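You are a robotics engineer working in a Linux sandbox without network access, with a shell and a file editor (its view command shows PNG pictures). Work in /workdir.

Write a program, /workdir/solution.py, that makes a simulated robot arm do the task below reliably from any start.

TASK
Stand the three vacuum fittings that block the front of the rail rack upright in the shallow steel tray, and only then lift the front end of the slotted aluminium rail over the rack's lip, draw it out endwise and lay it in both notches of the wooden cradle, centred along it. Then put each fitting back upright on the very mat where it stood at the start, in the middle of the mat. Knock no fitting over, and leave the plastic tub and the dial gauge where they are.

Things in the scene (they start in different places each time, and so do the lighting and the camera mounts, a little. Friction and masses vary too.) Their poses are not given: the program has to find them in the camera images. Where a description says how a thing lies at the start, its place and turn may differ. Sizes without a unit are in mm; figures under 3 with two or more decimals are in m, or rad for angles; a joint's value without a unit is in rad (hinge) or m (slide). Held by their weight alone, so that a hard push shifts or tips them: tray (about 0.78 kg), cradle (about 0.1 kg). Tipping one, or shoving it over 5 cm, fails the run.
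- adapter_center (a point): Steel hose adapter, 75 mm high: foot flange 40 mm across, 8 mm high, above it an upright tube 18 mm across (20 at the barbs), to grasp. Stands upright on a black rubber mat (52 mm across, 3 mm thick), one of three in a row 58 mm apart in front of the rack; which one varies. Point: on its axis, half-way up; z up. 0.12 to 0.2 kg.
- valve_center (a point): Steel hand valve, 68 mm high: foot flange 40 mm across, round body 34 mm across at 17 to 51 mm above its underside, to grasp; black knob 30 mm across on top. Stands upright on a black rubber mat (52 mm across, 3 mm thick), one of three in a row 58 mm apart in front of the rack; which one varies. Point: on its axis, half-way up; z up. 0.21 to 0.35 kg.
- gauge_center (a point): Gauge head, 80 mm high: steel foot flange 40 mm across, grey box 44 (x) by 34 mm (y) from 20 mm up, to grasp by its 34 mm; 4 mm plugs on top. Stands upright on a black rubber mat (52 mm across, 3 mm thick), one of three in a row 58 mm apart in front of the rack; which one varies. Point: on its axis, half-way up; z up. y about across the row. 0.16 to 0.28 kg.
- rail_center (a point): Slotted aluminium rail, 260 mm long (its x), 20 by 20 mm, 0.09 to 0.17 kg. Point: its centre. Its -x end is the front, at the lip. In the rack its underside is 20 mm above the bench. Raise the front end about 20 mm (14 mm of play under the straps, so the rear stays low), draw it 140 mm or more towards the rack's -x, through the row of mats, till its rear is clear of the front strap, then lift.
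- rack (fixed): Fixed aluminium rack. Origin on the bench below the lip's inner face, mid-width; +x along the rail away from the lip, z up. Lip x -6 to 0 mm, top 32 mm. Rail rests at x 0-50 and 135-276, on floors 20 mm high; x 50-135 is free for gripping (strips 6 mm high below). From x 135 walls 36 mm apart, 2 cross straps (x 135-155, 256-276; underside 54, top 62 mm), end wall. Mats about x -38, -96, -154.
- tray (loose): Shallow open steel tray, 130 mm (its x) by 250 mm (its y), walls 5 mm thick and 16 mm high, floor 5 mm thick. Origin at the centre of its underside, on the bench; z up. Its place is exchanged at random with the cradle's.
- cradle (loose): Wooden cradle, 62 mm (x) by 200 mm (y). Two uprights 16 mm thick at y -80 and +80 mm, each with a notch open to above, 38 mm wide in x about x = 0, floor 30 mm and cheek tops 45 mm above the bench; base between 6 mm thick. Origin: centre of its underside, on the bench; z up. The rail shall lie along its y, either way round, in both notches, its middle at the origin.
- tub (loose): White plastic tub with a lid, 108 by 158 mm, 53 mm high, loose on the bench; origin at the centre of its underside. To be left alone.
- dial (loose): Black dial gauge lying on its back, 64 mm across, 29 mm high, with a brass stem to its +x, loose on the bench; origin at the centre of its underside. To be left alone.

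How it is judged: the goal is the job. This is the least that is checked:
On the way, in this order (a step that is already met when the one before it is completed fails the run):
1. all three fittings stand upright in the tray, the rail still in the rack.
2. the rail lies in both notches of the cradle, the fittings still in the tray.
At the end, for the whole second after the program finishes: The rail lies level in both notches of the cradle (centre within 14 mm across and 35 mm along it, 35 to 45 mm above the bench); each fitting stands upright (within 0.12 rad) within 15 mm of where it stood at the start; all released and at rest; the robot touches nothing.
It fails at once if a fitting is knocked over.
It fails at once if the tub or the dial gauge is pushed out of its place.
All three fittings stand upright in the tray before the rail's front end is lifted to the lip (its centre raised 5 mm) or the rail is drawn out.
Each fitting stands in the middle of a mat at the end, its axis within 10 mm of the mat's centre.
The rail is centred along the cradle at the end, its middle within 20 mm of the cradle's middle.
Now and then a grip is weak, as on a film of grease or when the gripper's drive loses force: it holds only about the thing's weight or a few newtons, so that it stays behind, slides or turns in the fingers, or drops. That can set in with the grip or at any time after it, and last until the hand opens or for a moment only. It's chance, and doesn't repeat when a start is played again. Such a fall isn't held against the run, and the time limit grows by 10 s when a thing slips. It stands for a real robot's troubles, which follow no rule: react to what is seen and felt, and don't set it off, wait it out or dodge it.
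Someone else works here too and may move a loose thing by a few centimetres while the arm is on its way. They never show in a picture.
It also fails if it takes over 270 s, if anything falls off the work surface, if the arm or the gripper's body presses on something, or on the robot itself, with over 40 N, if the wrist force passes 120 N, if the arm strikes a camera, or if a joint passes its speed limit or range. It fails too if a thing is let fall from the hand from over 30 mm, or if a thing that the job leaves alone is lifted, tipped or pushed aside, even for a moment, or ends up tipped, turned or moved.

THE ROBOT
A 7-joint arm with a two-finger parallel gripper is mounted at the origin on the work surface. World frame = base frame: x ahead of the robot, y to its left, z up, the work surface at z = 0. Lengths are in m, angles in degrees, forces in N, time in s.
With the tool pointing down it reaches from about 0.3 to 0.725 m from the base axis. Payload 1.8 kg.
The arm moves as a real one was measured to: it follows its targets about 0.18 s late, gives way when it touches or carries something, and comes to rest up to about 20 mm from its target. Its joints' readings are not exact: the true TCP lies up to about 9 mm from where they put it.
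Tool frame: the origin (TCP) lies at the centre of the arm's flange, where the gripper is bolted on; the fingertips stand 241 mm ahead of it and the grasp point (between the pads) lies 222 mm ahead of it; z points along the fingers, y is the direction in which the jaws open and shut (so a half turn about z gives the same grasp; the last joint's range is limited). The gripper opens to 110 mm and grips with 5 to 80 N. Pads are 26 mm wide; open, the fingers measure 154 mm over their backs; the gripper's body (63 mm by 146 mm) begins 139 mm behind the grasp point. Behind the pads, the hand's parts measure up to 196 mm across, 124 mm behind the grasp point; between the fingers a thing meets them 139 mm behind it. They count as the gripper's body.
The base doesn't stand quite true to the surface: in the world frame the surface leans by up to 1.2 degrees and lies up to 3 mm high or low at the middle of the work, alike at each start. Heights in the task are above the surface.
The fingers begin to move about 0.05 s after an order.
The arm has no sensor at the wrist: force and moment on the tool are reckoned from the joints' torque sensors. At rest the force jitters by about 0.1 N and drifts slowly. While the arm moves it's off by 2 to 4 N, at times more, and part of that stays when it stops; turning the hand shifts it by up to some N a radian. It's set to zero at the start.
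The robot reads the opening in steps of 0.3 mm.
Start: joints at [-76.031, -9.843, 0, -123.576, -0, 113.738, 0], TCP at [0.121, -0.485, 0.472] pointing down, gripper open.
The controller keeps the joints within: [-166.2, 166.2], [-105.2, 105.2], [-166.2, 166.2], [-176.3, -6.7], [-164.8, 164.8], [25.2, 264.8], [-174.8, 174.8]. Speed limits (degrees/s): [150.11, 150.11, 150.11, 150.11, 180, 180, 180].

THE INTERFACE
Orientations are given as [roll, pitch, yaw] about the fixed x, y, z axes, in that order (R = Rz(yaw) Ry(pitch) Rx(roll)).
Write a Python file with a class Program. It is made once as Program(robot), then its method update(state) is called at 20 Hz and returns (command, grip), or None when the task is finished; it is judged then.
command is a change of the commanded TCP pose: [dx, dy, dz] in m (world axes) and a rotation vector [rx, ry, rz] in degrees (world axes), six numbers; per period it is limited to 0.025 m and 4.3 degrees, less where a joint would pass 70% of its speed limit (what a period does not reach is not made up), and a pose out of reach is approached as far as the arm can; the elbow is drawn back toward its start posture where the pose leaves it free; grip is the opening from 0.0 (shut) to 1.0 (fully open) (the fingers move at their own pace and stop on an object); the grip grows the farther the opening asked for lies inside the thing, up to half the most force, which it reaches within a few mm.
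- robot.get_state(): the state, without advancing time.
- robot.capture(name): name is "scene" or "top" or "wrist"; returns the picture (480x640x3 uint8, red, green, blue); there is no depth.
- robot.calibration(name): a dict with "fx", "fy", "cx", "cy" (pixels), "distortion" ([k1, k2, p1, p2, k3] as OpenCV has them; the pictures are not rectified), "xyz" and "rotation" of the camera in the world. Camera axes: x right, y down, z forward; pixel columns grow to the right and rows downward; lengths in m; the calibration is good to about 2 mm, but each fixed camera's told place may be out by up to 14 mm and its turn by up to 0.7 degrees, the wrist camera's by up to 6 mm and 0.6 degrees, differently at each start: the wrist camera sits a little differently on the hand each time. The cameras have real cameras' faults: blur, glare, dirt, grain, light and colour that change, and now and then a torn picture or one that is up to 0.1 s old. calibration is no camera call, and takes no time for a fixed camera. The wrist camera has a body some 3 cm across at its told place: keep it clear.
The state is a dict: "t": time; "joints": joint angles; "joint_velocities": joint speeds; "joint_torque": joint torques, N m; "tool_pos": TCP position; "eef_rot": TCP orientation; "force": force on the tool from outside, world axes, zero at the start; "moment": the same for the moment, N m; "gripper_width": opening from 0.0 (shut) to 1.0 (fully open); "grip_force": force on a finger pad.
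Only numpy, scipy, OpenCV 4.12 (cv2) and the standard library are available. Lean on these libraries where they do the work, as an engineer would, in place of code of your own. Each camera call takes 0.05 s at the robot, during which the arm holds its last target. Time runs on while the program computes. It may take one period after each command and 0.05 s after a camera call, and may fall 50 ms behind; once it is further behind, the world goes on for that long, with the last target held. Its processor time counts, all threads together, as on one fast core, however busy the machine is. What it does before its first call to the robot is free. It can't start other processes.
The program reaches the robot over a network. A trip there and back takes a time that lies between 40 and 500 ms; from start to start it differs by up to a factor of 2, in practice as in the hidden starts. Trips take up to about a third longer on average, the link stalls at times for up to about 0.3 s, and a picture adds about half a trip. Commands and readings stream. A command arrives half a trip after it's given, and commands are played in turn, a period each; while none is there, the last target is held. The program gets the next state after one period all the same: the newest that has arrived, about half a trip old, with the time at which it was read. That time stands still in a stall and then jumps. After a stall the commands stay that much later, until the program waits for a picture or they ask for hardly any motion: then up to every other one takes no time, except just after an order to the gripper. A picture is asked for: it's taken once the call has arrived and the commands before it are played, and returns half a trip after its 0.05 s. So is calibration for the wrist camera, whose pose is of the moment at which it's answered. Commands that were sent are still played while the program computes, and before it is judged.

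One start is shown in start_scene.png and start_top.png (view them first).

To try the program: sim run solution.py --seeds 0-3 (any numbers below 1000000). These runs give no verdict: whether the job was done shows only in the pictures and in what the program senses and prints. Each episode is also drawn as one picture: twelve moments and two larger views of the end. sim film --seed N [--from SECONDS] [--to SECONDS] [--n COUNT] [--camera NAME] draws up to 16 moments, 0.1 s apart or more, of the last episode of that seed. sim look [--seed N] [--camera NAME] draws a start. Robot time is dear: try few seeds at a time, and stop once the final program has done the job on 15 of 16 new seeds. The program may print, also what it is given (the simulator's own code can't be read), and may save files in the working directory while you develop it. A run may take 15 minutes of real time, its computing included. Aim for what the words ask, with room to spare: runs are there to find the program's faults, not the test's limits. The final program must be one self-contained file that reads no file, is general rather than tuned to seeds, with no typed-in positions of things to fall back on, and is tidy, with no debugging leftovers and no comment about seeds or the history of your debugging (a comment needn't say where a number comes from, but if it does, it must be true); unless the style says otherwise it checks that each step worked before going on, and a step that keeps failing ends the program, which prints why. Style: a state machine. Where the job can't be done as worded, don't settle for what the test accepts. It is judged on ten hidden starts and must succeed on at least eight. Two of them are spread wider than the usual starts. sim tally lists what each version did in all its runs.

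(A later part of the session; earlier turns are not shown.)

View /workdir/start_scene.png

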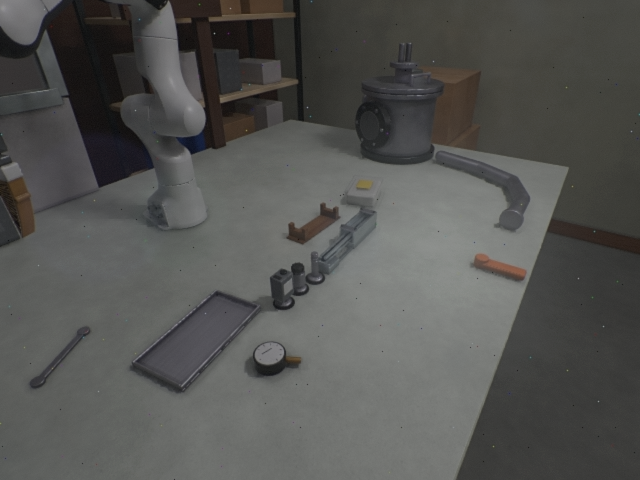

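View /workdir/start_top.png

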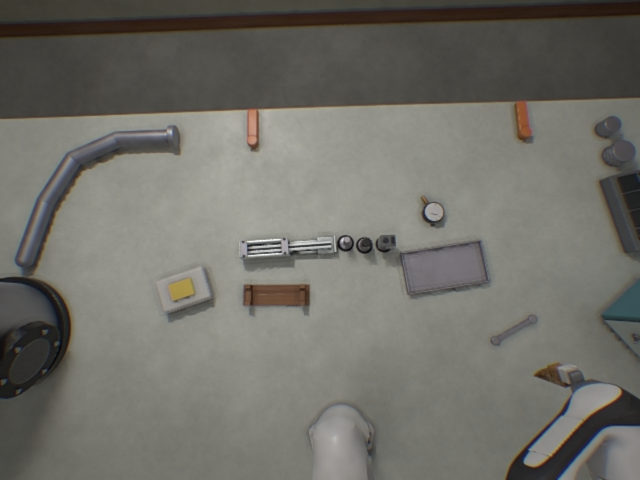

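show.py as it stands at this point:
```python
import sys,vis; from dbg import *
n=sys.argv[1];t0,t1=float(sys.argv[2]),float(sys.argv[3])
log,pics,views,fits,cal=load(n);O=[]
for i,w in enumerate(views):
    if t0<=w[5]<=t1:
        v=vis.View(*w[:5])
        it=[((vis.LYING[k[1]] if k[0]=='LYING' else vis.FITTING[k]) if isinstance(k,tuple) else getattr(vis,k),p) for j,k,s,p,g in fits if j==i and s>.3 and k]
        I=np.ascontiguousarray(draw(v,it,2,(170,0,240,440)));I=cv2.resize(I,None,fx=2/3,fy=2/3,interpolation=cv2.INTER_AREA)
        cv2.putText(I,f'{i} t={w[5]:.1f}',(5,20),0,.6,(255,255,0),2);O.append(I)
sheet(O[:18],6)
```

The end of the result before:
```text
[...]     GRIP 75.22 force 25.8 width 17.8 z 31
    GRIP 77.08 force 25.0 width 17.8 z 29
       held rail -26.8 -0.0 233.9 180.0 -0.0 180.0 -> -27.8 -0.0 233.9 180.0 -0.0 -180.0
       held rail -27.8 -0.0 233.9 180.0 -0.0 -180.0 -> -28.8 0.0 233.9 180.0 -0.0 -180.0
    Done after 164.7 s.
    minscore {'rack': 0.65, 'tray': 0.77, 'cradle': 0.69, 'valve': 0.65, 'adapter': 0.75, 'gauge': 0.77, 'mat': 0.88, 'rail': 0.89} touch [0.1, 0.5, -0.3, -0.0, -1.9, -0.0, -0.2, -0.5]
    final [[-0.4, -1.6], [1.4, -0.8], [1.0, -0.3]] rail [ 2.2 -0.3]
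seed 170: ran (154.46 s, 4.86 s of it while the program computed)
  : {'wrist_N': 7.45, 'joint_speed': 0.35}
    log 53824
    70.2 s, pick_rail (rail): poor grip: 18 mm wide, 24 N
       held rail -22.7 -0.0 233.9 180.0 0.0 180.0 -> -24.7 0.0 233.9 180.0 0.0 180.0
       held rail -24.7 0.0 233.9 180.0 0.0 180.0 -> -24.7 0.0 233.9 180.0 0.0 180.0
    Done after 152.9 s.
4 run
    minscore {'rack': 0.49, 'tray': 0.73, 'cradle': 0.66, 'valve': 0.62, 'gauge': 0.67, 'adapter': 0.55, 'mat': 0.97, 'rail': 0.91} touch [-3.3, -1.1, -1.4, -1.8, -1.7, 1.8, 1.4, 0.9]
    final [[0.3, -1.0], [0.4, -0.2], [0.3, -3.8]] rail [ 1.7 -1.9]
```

```bash
cd /workdir; grep " rack " out_107*; cp $(ls -t pics/film_*_107.png | head -1) m1.png; python3 show.py 53824 0 100; sed -n '/^# -* arm/,$p' solution.py; awk 'length>120' solution.py
```

View /workdir/m1.png

View /workdir/m.png

```text
       1.7 rack 0.66 614.8 6.7 0.0 0.0 0.0 86.9
       8.1 rack 0.77 618.5 13.4 1.4 0.0 0.0 86.1
       2.0 rack 0.69 624.0 196.3 0.0 0.0 0.0 100.1
       8.9 rack 0.72 637.9 175.8 4.0 0.0 0.0 100.1
       1.4 rack 0.65 651.5 -13.9 0.0 0.0 0.0 72.4
       7.1 rack 0.72 641.8 -40.2 3.3 0.0 0.0 73.2
       1.2 rack 0.49 657.5 -2.0 0.0 0.0 0.0 81.3
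       7.2 rack 0.71 673.6 -25.9 7.1 0.0 0.0 80.7
# ---------------------------------------------------------------------------------- arm

LINKS = [(0, 0.333, 0), (0, 0, -90), (0, 0.316, 90), (0.0825, 0, 90),
         (-0.0825, 0.384, -90), (0, 0, 90), (0.088, 0.107, 90)]  # modified DH: a, d, alpha
START_JOINTS = np.array([-76.031, -9.843, 0, -123.576, 0, 113.738, 0]) * DEG
ELBOW_RETURN = 0.03  # per period

# The arm acts as springs about its target that have to overcome friction and a steady bias.
JOINT_SPRINGS = np.diag([40.0, 30, 50, 25, 35, 25, 10])
TOOL_SPRINGS = np.diag([400.0, 400, 400, 15, 15, 15])
JOINT_FRICTION = np.array([0.52, 0.6, 0.65, 0.52, 0.75, 0.72, 0.32])
JOINT_BIAS = np.array([0, -1.5, 0, 0.95, 0.1, 0.2, -0.06])
UNBALANCED_WEIGHT = 0.6


def kinematics(joints):
    """The flange's position, rotation and Jacobian."""
    frame, frames = np.eye(4), []
    for (a, d, alpha), angle in zip(LINKS, joints):
        ca, sa, c, s = np.cos(alpha * DEG), np.sin(alpha * DEG), np.cos(angle), np.sin(angle)
        frame = frame @ [[c, -s, 0, a], [s * ca, c * ca, -sa, -d * sa], [s * sa, c * sa, ca, d * ca], [0, 0, 0, 1]]
        frames.append(frame)
    axes, origins = np.array(frames)[:, :3, 2], np.array(frames)[:, :3, 3]
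    return origins[-1], frame[:3, :3], np.hstack([np.cross(axes, origins[-1] - origins), axes]).T


def turn_between(start, end):
    return Rotation.from_matrix(end @ start.T).as_rotvec()


def turned(rotation, turn):
    return Rotation.from_rotvec(turn).as_matrix() @ rotation


def pointing_down(yaw):
    return rot([0, 0, 0, np.pi, 0, yaw])


class Trouble(Exception):
    """A step did not work."""


class Slip(Trouble):
    """The grip has gone weak, or the hand is empty."""


class Contact(Trouble):
    """The hand has met resistance."""


class NoSurface(Trouble):
    """The hand has come down and met nothing."""


class Arm:
    """Moves the fingertips. Its generator methods yield one command per period."""

    def __init__(self, state, trip):
        self.trip = trip
        self.history = []  # (time, tip, force, grip force)
        self.sense(state)
        self.joints = START_JOINTS.copy()
        self.sent_position, self.sent_rotation, _ = kinematics(self.joints)
        self.aim, self.aim_rotation = self.sent_position + self.sent_rotation @ TIP, self.sent_rotation
        self.trim = np.zeros(6)
        self.sliding = np.zeros(7)  # -1 to 1: the way each joint last moved
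        self.load = 0.0
        self.opening = FULL_OPENING
        self.watch = None  # called every period; may raise Trouble

    def sense(self, state):
        self.state, self.time = state, state["t"]
        self.pose = np.r_[state["tool_pos"], np.radians(state["eef_rot"])]
        self.rotation = rot(self.pose)
        self.tip = self.pose[:3] + self.rotation @ TIP
        self.width = state["gripper_width"] * FULL_OPENING
        if not self.history or self.time > self.history[-1][0]:
            self.history = self.history[-3:] + [(self.time, self.tip, np.asarray(state["force"]), state["grip_force"])]

    def force(self):
        return np.mean([force for _, _, force, _ in self.history], axis=0)

    def grip_force(self):
        return max(grip_force for _, _, _, grip_force in self.history[-2:])

    def speed(self):
        then, tip, _, _ = self.history[0]
        return np.linalg.norm(self.tip - tip) / max(self.time - then, PERIOD)

    def step(self):
        """One period's command: the aim plus the spring stretch needed to get there."""
        if self.watch:
            self.watch()
        rotation = turned(self.aim_rotation, self.trim[3:])
        position = self.aim + self.trim[:3] - rotation @ TIP
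        now, now_rotation, jacobian = kinematics(self.joints)
        pseudoinverse = jacobian.T @ np.linalg.inv(jacobian @ jacobian.T + 1e-5 * np.eye(6))
        change = pseudoinverse @ np.r_[position - now, turn_between(now_rotation, rotation)]
        change -= (np.eye(7) - pseudoinverse @ jacobian)[:, 2] * self.joints[2] * ELBOW_RETURN
        self.joints += change.clip(-0.1, 0.1)
        self.sliding += (change / (0.1 * DEG)).clip(-0.7, 0.7)
        self.sliding = self.sliding.clip(-1, 1)
        torque = JOINT_FRICTION * self.sliding + JOINT_BIAS + jacobian[2] * (self.load + UNBALANCED_WEIGHT)
        stretch = jacobian @ np.linalg.solve(JOINT_SPRINGS + jacobian.T @ TOOL_SPRINGS @ jacobian, torque)
        shift = position + stretch[:3] - self.sent_position
        turn = turn_between(self.sent_rotation, turned(rotation, stretch[3:]))
        share = 1 / max(1, np.linalg.norm(shift) / 0.024, np.linalg.norm(turn) / (4 * DEG))
        self.sent_position = self.sent_position + share * shift
        self.sent_rotation = turned(self.sent_rotation, share * turn)
        return share * np.r_[shift, turn / DEG]

    def move(self, *legs):
        """Follow legs of (tip, rotation, top speed); each starts while the one before is ending."""
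        tip, rotation = self.aim, self.aim_rotation
        origin, plan, end, duration = (tip, rotation), [], 0.0, 0.0
        for goal, goal_rotation, speed in legs:
            shift, turn = goal - tip, turn_between(rotation, goal_rotation)
            distance, last = np.linalg.norm(shift), duration
            duration = max(0.2, 1.57 * distance / speed, np.sqrt(distance / 0.14), np.linalg.norm(turn) / (35 * DEG))
            start = end - 0.3 * min(last, duration)
            plan.append((start, duration, shift, turn))
            tip, rotation, end = goal, goal_rotation, start + duration
        for t in np.arange(1, np.ceil(end / PERIOD) + 1) * PERIOD:
            tip, rotation = origin
            for start, duration, shift, turn in plan:
                share = (1 - np.cos(np.pi * np.clip((t - start) / duration, 0, 1))) / 2
                tip, rotation = tip + share * shift, turned(rotation, share * turn)
            self.trim *= np.exp(-np.linalg.norm(tip - self.aim) / 0.1)  # a trim only holds nearby
            self.aim, self.aim_rotation = tip, rotation
            yield self.step()

    def wait(self, least, most=0.0, until=lambda: True):
        """Hold the aim. The times count from when the last command reaches the robot."""
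        start = self.time + self.trip
        while self.time < start + least or (self.time < start + most and not until()):
            yield self.step()

    def settle(self, speed=5 * MM):
        yield from self.wait(0.35, 1.6, lambda: self.speed() < speed)

    def home_in(self, tolerance, tries=3):
        """Come to rest, and trim the aim until the tip is within tolerance (mm, tool axes) of it."""
        yield from self.settle()
        for _ in range(tries):
            miss = np.r_[self.aim - self.tip, turn_between(self.rotation, self.aim_rotation)]
            if np.all(np.abs(miss[:3] @ self.rotation) < np.multiply(tolerance, MM)) and np.abs(miss[3:]).max() < DEG:
                return
            for _ in range(3):
                self.trim = (self.trim + 0.8 * miss / 3).clip(-0.015, 0.015)
                yield self.step()
            yield from self.settle()

    def guarded(self, motion, limit):
        """Run a motion, but raise Contact if the force on the hand changes by more than limit."""
        free = self.force()
        for command in motion:
            yield command
            if np.linalg.norm(self.force() - free) > limit:
                raise Contact("the hand met resistance")

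    def approach(self, tip, rotation):
        """Line up above a point and come down to just short of it."""
        yield from self.move((at_height(tip, self.aim[2]), rotation, 0.2), (tip + 10 * MM * UP, rotation, 0.09))
        yield from self.home_in((2, 1.3, 4), tries=2)

    def touch_down(self, tip, rotation):
        """Go on down until something bears the hand, expected with the fingertips at tip."""
        free = self.force()[2]
        for depth in (9, 15, 21):
            yield from self.move((tip - depth * MM * UP, rotation, 0.035))
            yield from self.settle()
            short, push = self.tip[2] - self.aim[2], self.force()[2] - free
            if short > 10 * MM or (short > 5 * MM and push > 3):
                yield from self.relax()
                return
        raise NoSurface("felt no surface where one was expected")

    def relax(self):
        """Aim at where the arm is, so that it stops pushing."""
        self.aim, self.aim_rotation = self.tip, self.rotation
        for _ in range(3):
            self.sliding[:] = 0
            yield self.step()

    def open_to(self, opening):
        self.opening, self.load = opening, 0.0
        yield from self.wait(0, 1.5, lambda: abs(self.width - opening) < 4 * MM)

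    def close(self):
        self.opening = 0.0
        yield from self.wait(0.1, 1.5, lambda: self.state["grip_force"] > 35)
        for _ in range(2):
            yield self.step()


# ---------------------------------------------------------------------------------- cameras

class Cameras:
    """Takes views. The wrist camera's mount is corrected from pictures of the open fingers."""

    def __init__(self, robot, arm, wrist_calibration):
        self.robot, self.arm = robot, arm
        self.wrist_lens = Lens(wrist_calibration)
        position, rotation = self.placement(wrist_calibration)
        self.told_mount = to_local(arm.pose, position), arm.rotation.T @ rotation
        self.finger_fits = []

    @staticmethod
    def placement(calibration):
        return (np.asarray(calibration["xyz"], float),
                Rotation.from_euler("xyz", calibration["rotation"], degrees=True).as_matrix())

    def top(self):
        calibration = self.robot.calibration("top")
        lens = Lens(calibration)
        return View(lens.rectify(self.robot.capture("top")), lens.matrix, *self.placement(calibration))

    def wrist(self):
        arm, matrix = self.arm, self.wrist_lens.matrix
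        image = self.wrist_lens.rectify(self.robot.capture("wrist"))
        arm.sense(self.robot.get_state())
        if len(self.finger_fits) < 7 and arm.width > FULL_OPENING - 0.5 * MM:
            score, fit = View(image, matrix, *self.told_mount).find(
                FINGERS, np.zeros(6), 10 * MM, spread_of(4, 4, 0.3, 0.3))
            if score > 0.6:
                self.finger_fits.append(fit)
        error = np.median(self.finger_fits or [np.zeros(6)], axis=0)
        return View(image, matrix, to_world(arm.pose, to_local(error, self.told_mount[0])),
                    arm.rotation @ rot(error).T @ self.told_mount[1],
                    [to_world(arm.pose, cover) for cover in hand_covers(arm.width)])


# ---------------------------------------------------------------------------------- the job

HOVER = 108 * MM  # fingertips above the bench when the empty hand travels and looks
CARRY = 102 * MM  # a carried thing's underside above the bench
MAT_TOP, TRAY_FLOOR, TRAY_WALL, LIP_TOP = 3 * MM, 5 * MM, 16 * MM, 32 * MM
STRAP_X, STRAP_TOP = 135 * MM, 62 * MM  # the front strap's near edge and its top
RAIL_GRIP_X = 114 * MM  # the farthest along the rack that the pads stay clear of its walls
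RAIL_HALF = 130 * MM
RAIL_IN_RACK = np.array([138, 0, 30]) * MM
RAIL_IN_CRADLE = 40 * MM  # height of its axis
DRAW_LINE = np.array([STRAP_X, 0, 38.5 * MM, 0, 3.9 * DEG, 0])  # passes lip and strap with equal play
GRIP_HEIGHT = {"adapter": 22 * MM, "valve": 23 * MM, "gauge": 32 * MM, "rail": -6 * MM}  # of the fingertips
WIDTH = {"adapter": 18 * MM, "valve": 34 * MM, "gauge": 34 * MM, "rail": 20 * MM}
WEIGHT = {"adapter": 1.6, "valve": 2.7, "gauge": 2.2, "rail": 1.3}
REACH_OPENING = {"adapter": 52 * MM, "valve": 60 * MM, "gauge": 60 * MM, "rail": 46 * MM}
FIRM_GRIP = 32.0
SEEN = 0.4  # the least score that counts as having seen a thing
MOST_TRIES = 6


class Thing:
    """A fitting or the rail, as last seen."""

    def __init__(self, kind, pose, mat=None):
        self.kind, self.pose, self.mat = kind, pose, mat
        self.in_hand = None  # its pose in the tool frame while it is held
        self.met_early = 0  # how often, in this grip, it touched something before it should

    def accept(self, fits):
        """Take the best (score, pose) fit; one that says the thing has moved has to be clearer."""
        self.pose = require(self.kind, best_of(
            (score + (0.1 if distance_xy(pose, self.pose) < 7 * MM else -0.05), pose) for score, pose in fits))


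def hand_rotation(pose):
    """The hand pointing down a pose's z with its jaws along y, whichever way suits the last joint."""
    yaw = nearest_half_turn(pose[5], np.arctan2(pose[1], pose[0]) - 80 * DEG)
    return rot(pose) @ pointing_down(yaw - pose[5])


def squared_by_pads(in_hand):
    """A pose in the tool frame once the flat pads have centred the thing and turned it parallel."""
    z = rot(in_hand)[:, 2] * [1, 0, 1]
    z /= np.linalg.norm(z)
    y = np.array([0.0, np.copysign(1, rot(in_hand)[1, 1]), 0.0])
    return pose_of(in_hand[:3] * [1, 0, 1], np.column_stack([np.cross(y, z), y, z]))


def require(name, fit, least=SEEN):
    """The pose of a (score, pose) fit that is good enough."""
    score, pose = fit
    if score < least:
        raise Trouble(f"cannot see the {name} (score {score:.2f})")
    return pose


def fitting_spread(kind):
    return spread_of(xy=10, yaw=8 if kind == "gauge" else 0)


def route(start, goal, obstacles):
    """Way points from start to goal that do not lead over the obstacles, if there are such."""
    ring = [0.09 * np.array([np.cos(a), np.sin(a), 0]) for a in np.arange(8) * np.pi / 4]

    def cost(points):
        legs = list(zip([start, *points], points))
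        track = np.vstack([np.linspace(a, b, 30) for a, b in legs])[:, :2]
        gap = min([0.05] + [np.linalg.norm(track - o[:2], axis=1).min() for o in obstacles])
        return sum(distance_xy(a, b) + 0.05 for a, b in legs) - 20 * gap

    def detours(point):
        return [[]] + [[point + step] for step in ring if 0.33 < np.hypot(*(point + step)[:2]) < 0.72]

    return min((a + b + [goal] for a in detours(start) for b in detours(goal)), key=cost)


class Program:
    """The state machine. A state is a generator that yields commands and returns the next state."""

    def __init__(self, robot):
        before = robot.get_state()["t"]
        for _ in range(3):  # timed, to learn how long a trip over the network takes
            calibration = robot.calibration("wrist")
        state = robot.get_state()
        self.arm = Arm(state, trip=float(np.clip((state["t"] - before) / 2.5, 0.05, 0.6)))
        self.cameras = Cameras(robot, self.arm, calibration)
        self.rack = self.tray = self.cradle = self.rail = None
< truncated lines 328-532 >
...])))
        if max(abs(front[0]), abs(rear[0])) > 10.5 * MM or abs(middle[1]) > 12 * MM:
            raise Trouble("it is not centred in both notches")
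        self.rail_laid = True
        return self.choose

    def find_rail(self):
        """Look at the rail from both sides, which also tells its height and slope."""
        guess, views, fits = flat_pose(at_height(self.rail.pose, self.rack[2] + 25 * MM), self.rail.pose[5]), [], []
        for side in (-1, 1):
            rotation = hand_rotation(guess)
            yield from self.hover(guess[:3] + rotation @ [-60 * MM, side * 60 * MM - 20 * MM, 0], rotation, 0.16)
            views.append(self.cameras.wrist())
            fits.append(self.spot_rail(views[-1], guess, 70 * MM, 30))
            guess = fits[0]
        pose = slide_to_ends(views[1], triangulate_rail(views, fits), 40 * MM, [(STRAPS, self.rack)])
        if not 0 < pose[2] - self.rack[2] < 75 * MM or abs(pose[4]) > 25 * DEG:
            raise Trouble("the two views of it do not agree")
        pose[2] = max(pose[2], self.rack[2] + 10 * MM)
        self.rail.pose = pose
        if self.rail_under_straps():
            self.rail.pose = self.resting_in_rack(pose)
        return self.pick_rail

    def recover(self):
        """After a slip or a jam: put down what is still in the hand, then look for it afresh."""
        arm, thing = self.arm, self.thing
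        thing.pose = compose(arm.pose, thing.in_hand)
        yield from arm.settle()
        if not self.hand_empty():
            thing.pose = compose(arm.pose, thing.in_hand)
            drop = max(0.0, thing.pose[2] - self.resting_height(thing))
            arm.watch = lambda: self.feel_grip(firmly=False)
            with contextlib.suppress(Slip, Contact):
                yield from arm.guarded(arm.move((arm.tip - drop * UP, arm.aim_rotation, 0.08)), 8)
                yield from arm.settle()
            arm.watch = None
            yield from arm.relax()
        yield from self.release()
        return self.find_rail if thing is self.rail else self.find_fitting

    # Motions that the states share

    def hover(self, point, rotation, height=HOVER):
        """Take the empty hand up and over a point, open it wide and come to rest."""
        arm, bench = self.arm, self.rack[2]
        if arm.aim[2] < bench + HOVER - 5 * MM:
            yield from arm.move((at_height(arm.aim, bench + HOVER), arm.aim_rotation, 0.2))
        arm.opening = FULL_OPENING
        goal = at_height(np.asarray(point[:3]) * min(1, 0.76 / np.hypot(point[0], point[1])), bench + height)
        if np.linalg.norm(goal - arm.aim) > MM:
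            yield from arm.move((goal, rotation, 0.35))
        yield from arm.settle()

    def view_row(self):
        """A picture from above the row of mats."""
        rotation = hand_rotation(self.rack)
        offset = rotation @ np.array([-70, 15 * self.retries * (-1) ** self.retries, 0]) * MM
        yield from self.hover(to_world(self.rack, [MAT_PLACES[1], 0, 0]) + offset, rotation, 0.125)
        return self.cameras.wrist()

    def reach_around(self, tip, rotation):
        """Bring the fingers down on either side of the thing."""
        arm = self.arm
        arm.opening = REACH_OPENING[self.thing.kind]
        yield from arm.guarded(arm.move((at_height(tip, arm.aim[2]), rotation, 0.1), (tip, rotation, 0.12)), 10)
        yield from arm.guarded(arm.home_in((3, 1.5, 2 if self.thing is self.rail else 3)), 10)
        if np.linalg.norm(arm.tip - tip) > 7 * MM:
            raise Trouble("the fingers did not get around it")

    def grip(self):
        arm, thing = self.arm, self.thing
        yield from arm.close()
        thing.in_hand = compose(inverse(arm.pose), thing.pose)
        if abs(arm.width + 2 * MM - WIDTH[thing.kind]) > 6 * MM or arm.state["grip_force"] < FIRM_GRIP:
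            complaint = f"poor grip: {arm.width / MM:.0f} mm wide, {arm.state['grip_force']:.0f} N"
            yield from self.release()
            raise Trouble(complaint)
        thing.in_hand = squared_by_pads(thing.in_hand)
        arm.load = WEIGHT[thing.kind]

    def carry(self, point, rotation, extra_height=0.0):
        """Lift the held thing above everything on the bench and take it over a point."""
        arm, thing = self.arm, self.thing
        z = self.rack[2] + CARRY + max(GRIP_HEIGHT[thing.kind], 5 * MM) + extra_height
        start = at_height(arm.aim, z)
        arm.watch = lambda: self.feel_grip(firmly=self.room_below(start))
        points = route(start, at_height(point, z), [f.pose for f in self.fittings if f is not thing])
        yield from arm.move((start, arm.aim_rotation, 0.12))
        yield from arm.wait(0.1)
        yield from arm.move(*((p, rotation, 0.18) for p in points))
        yield from arm.settle()
        thing.pose = compose(arm.pose, thing.in_hand)

    def put_down(self, place):
        """Set the held thing down and let go. A weak grip no longer matters, the next look will tell."""
        arm, thing = self.arm, self.thing
        tip, rotation = self.hand_for(place)
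        arm.watch = lambda: self.feel_grip(firmly=False)
        try:
            yield from arm.guarded(arm.approach(tip, rotation), 10)
            if arm.grip_force() < FIRM_GRIP:  # pressing would only slide the fingers down it
                yield from arm.move((tip, rotation, 0.035))
                yield from arm.settle()
            else:
                yield from arm.touch_down(tip, rotation)
        except Contact:
            thing.met_early += 1
            if thing.met_early < 2 or arm.tip[2] > tip[2] + 40 * MM:
                raise
            yield from arm.relax()  # met twice: it hangs lower in the fingers than was thought
        except NoSurface:
            if arm.grip_force() > FIRM_GRIP:
                raise
        thing.pose = flat_pose(place[:3], compose(arm.pose, thing.in_hand)[5])
        yield from self.release()

    def release(self):
        self.arm.watch, self.thing.in_hand, self.thing.met_early = None, None, 0
        yield from self.arm.open_to(WIDTH[self.thing.kind] + 18 * MM)

    # What is felt and seen

    def hand_empty(self):
        return self.arm.width < 9 * MM

    def feel_grip(self, firmly):
        if self.hand_empty():
            raise Slip("it has slipped out of the hand")
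        if firmly and self.arm.grip_force() < FIRM_GRIP:
            raise Slip("the grip has gone weak")

    def solids(self, without=None):
        return [(FITTING[f.kind, False], f.pose) for f in self.fittings if f is not without]

    def locate(self, view, fitting, radius):
        fitting.accept([self.spot(view, fitting, fitting.pose, radius)])

    def spot(self, view, fitting, near, radius, turn=24):
        """Search for an upright fitting, passing over spots where another one fits better."""
        guess = flat_pose(at_height(near, self.ground(near)), near[5])
        turns = turns_within(turn, 12) if fitting.kind == "gauge" else (0.0,)
        by_mats = any(distance_xy(f.mat, near) < radius + 25 * MM for f in self.fittings)
        fits = []
        for on_mat in (False, True) if by_mats else (False,):
            shape, spread = FITTING[fitting.kind, on_mat], fitting_spread(fitting.kind)
            score, pose = view.find(shape, guess, radius, spread, turns, count=4)
            unmoved = view.refine(shape, guess, spread)
            if view.score(shape, unmoved) > 0.92 * score:
                pose = unmoved
            rivals = [f for f in self.fittings if f is not fitting and distance_xy(f.pose, pose) < 36 * MM]
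            if any(view.find(FITTING[f.kind, on_mat], f.pose, 6 * MM, fitting_spread(f.kind))[0] > score for f in rivals):
                score = 0.0
            fits.append((score, flat_pose(at_height(pose, self.ground(pose)), pose[5])))
        return best_of(fits)

    def spot_rail(self, view, near, radius=20 * MM, turn=5):
        straps = [(STRAPS, self.rack)]
        _, pose = view.find(RAIL, near, radius, spread_of(10, 0, 0, 3), turns_within(turn, 1.5), straps, count=4)
        pose = view.refine(RAIL, slide_to_ends(view, pose, 2 * radius, straps), spread_of(2, 0, 0, 2), straps, (2,))
        return require("rail", (view.score(RAIL, pose, straps), pose))

    def update_held_rail(self, view):
        """See whether the rail has slid or swung in the fingers."""
        arm, rail = self.arm, self.rail
        pose = compose(arm.pose, rail.in_hand)
        pivot = np.r_[to_world(pose, [to_local(pose, arm.tip)[0], 0, 0]), pose[3:]]
        fits = []
        for swing in turns_within(24, 3):
            swung = compose(compose(pivot, np.array([0, 0, 0, 0, swing, 0])), compose(inverse(pivot), pose))
            swung = slide_to_ends(view, swung, 90 * MM)
            score = max(view.score(RAIL, np.r_[to_world(swung, [0, y * MM, 0]), swung[3:]]) for y in (-0.6, 0, 0.6))
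            fits.append((score + (0.15 if abs(swing) < DEG else 0), swung))
        score, seen = best_of(fits)
        rail.pose = seen if score > SEEN else pose
        rail.in_hand = compose(inverse(arm.pose), rail.pose)

    # Where things are and where they belong

    def in_tray(self, point, margin):
        return bool(np.all(np.abs(to_local(self.tray, point[:3])[:2]) < np.array([60, 120]) * MM - margin))

    def ground(self, point):
        """Height of whatever a thing would stand on at a point."""
        if self.in_tray(point, 0.0):
            return self.tray[2] + TRAY_FLOOR
        return self.rack[2] + MAT_TOP * any(distance_xy(f.mat, point) < 30 * MM for f in self.fittings)

    def resting_height(self, thing):
        """Height of a held thing's origin if it were put straight down."""
        if thing is not self.rail:
            return self.ground(thing.pose)
        if self.rail_under_straps():
            return self.resting_in_rack(thing.pose)[2]
        points = to_world(thing.pose, np.outer(np.linspace(-1, 1, 14), [RAIL_HALF, 0, 0]))
        over_rack = [x for x, y, _ in to_local(self.rack, points) if abs(y) < 34 * MM and -10 * MM < x < 0.28]
        if over_rack:
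            support = STRAP_TOP if max(over_rack) > STRAP_X else LIP_TOP
        else:
            support = TRAY_WALL * any(self.in_tray(point, -10 * MM) for point in points)
        return self.rack[2] + support + 10 * MM

    def room_below(self, source):
        """Whether the held thing could be put straight down to grip it afresh."""
        if self.thing is not self.rail:
            return distance_xy(self.arm.aim, source) < 3 * MM
        points = self.arm.aim + np.outer(np.linspace(-0.15, 0.15, 9), self.arm.aim_rotation[:, 0])
        things = [f.pose for f in self.fittings] + list(to_world(self.cradle, np.outer([-80, 0, 80], [0, MM, 0])))
        return all(distance_xy(point, thing) > 65 * MM for point in points for thing in things)

    def in_place(self, fitting):
        if self.rail_laid:
            return distance_xy(fitting.pose, fitting.mat) < 6.5 * MM
        return self.in_tray(fitting.pose, 22 * MM)

    def tray_slot(self):
        """A place in the tray for the held fitting: far end first, within reach, clear of the others."""
        parked = [f.pose for f in self.fittings if f is not self.thing and self.in_tray(f.pose, -30 * MM)]
        far = -np.sign(to_local(self.tray, self.fittings[1].mat[:3])[1])
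        taken = [to_local(self.tray, pose[:3])[1] for pose in parked]
        wanted = max(np.array([far, 0, -far]) * 76 * MM, key=lambda y: min([50 * MM] + [abs(y - t) for t in taken]))

        def cost(spot):
            point = to_world(self.tray, spot)
            reach = np.hypot(*point[:2])
            return (np.hypot(spot[0], spot[1] - wanted) + 1.5 * max(0, reach - 0.71, 0.34 - reach)
                    + 3 * sum(max(0, 64 * MM - distance_xy(point, pose)) for pose in parked))

        spots = [(x * MM, y * MM, TRAY_FLOOR) for x in range(-20, 21, 10) for y in range(-84, 85, 4)
                 if parked or abs(y * MM - wanted) < 30 * MM]
        return flat_pose(to_world(self.tray, min(spots, key=cost)), self.tray[5] + np.pi / 2)

    def jaws_for(self, fitting):
        """The hand's rotation to grasp a fitting; a round one is taken where the fingers have room."""
        def room(turn):
            fingers = to_world(fitting.pose + [0, 0, 0, 0, 0, turn], np.outer([-38, 38], [0, MM, 0]))
            return min([52 * MM] + [distance_xy(finger, pose) for finger in fingers for _, pose in self.solids(fitting)])

        turn = 0.0 if fitting.kind == "gauge" else max(np.array([0, 30, -30, 60, -60, 90]) * DEG, key=room)
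        return hand_rotation(fitting.pose + [0, 0, 0, 0, 0, turn])

    def rail_under_straps(self):
        rear = max(to_local(self.rack, to_world(self.rail.pose, np.outer([-1, 1], [RAIL_HALF, 0, 0]))),
                   key=lambda end: end[0])
        return rear[0] > STRAP_X - 8 * MM and abs(rear[1]) < 20 * MM and rear[2] < STRAP_TOP

    def resting_in_rack(self, pose):
        """A rail pose with the height and slope it must have if its rear end rests on the rack's floor."""
        x, y, _ = to_local(self.rack, pose[:3])
        if x + RAIL_HALF < STRAP_X + 5 * MM:
            return pose
        rests = []
        for slope in (0.0, 12 * MM / (x + RAIL_HALF)):  # behind the lip, or on it
            pitch = slope * np.sign(np.cos(pose[5] - self.rack[5]))
            rests.append(np.r_[to_world(self.rack, [x, y, RAIL_IN_RACK[2] + slope * RAIL_HALF]), 0, pitch, pose[5]])
        if abs(x - RAIL_HALF) > 6 * MM:
            return rests[int(x < RAIL_HALF)]
        return min(rests, key=lambda rest: abs(rest[4] - pose[4]))

    def rail_grip(self):
        """Where the fingertips take the rail: as near its middle as the rack's walls and lip allow."""
        x, y, _ = to_local(self.rack, self.rail.pose[:3])
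        along = 0.0
        if self.rail_under_straps():
            along = min(0.0, RAIL_GRIP_X - x)
        if abs(y) < 60 * MM and abs(x + 3 * MM) < 21 * MM:
            along = np.copysign(21 * MM, x + 3 * MM) - 3 * MM - x
        along *= np.sign(np.cos(self.rail.pose[5] - self.rack[5]))
        return to_world(self.rail.pose, [along, 0, GRIP_HEIGHT["rail"]])

    def rail_goal(self):
        return flat_pose(self.cradle[:3] + RAIL_IN_CRADLE * UP,
                         nearest_half_turn(self.cradle[5] + np.pi / 2, self.rail.pose[5]))

    def hand_for(self, place):
        """Fingertip position and hand rotation that bring the held thing to a place, either way round."""
        hands = [compose(compose(place, flat_pose(np.zeros(3), turn)), inverse(self.thing.in_hand))
                 for turn in (0, np.pi)]
        hand = max(hands, key=lambda pose: rot(pose)[:, 0] @ hand_rotation(place)[:, 0])
        return to_world(hand, TIP), rot(hand)
            if any(view.find(FITTING[f.kind, on_mat], f.pose, 6 * MM, fitting_spread(f.kind))[0] > score for f in rivals):
            return min([52 * MM] + [distance_xy(finger, pose) for finger in fingers for _, pose in self.solids(fitting)])
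```

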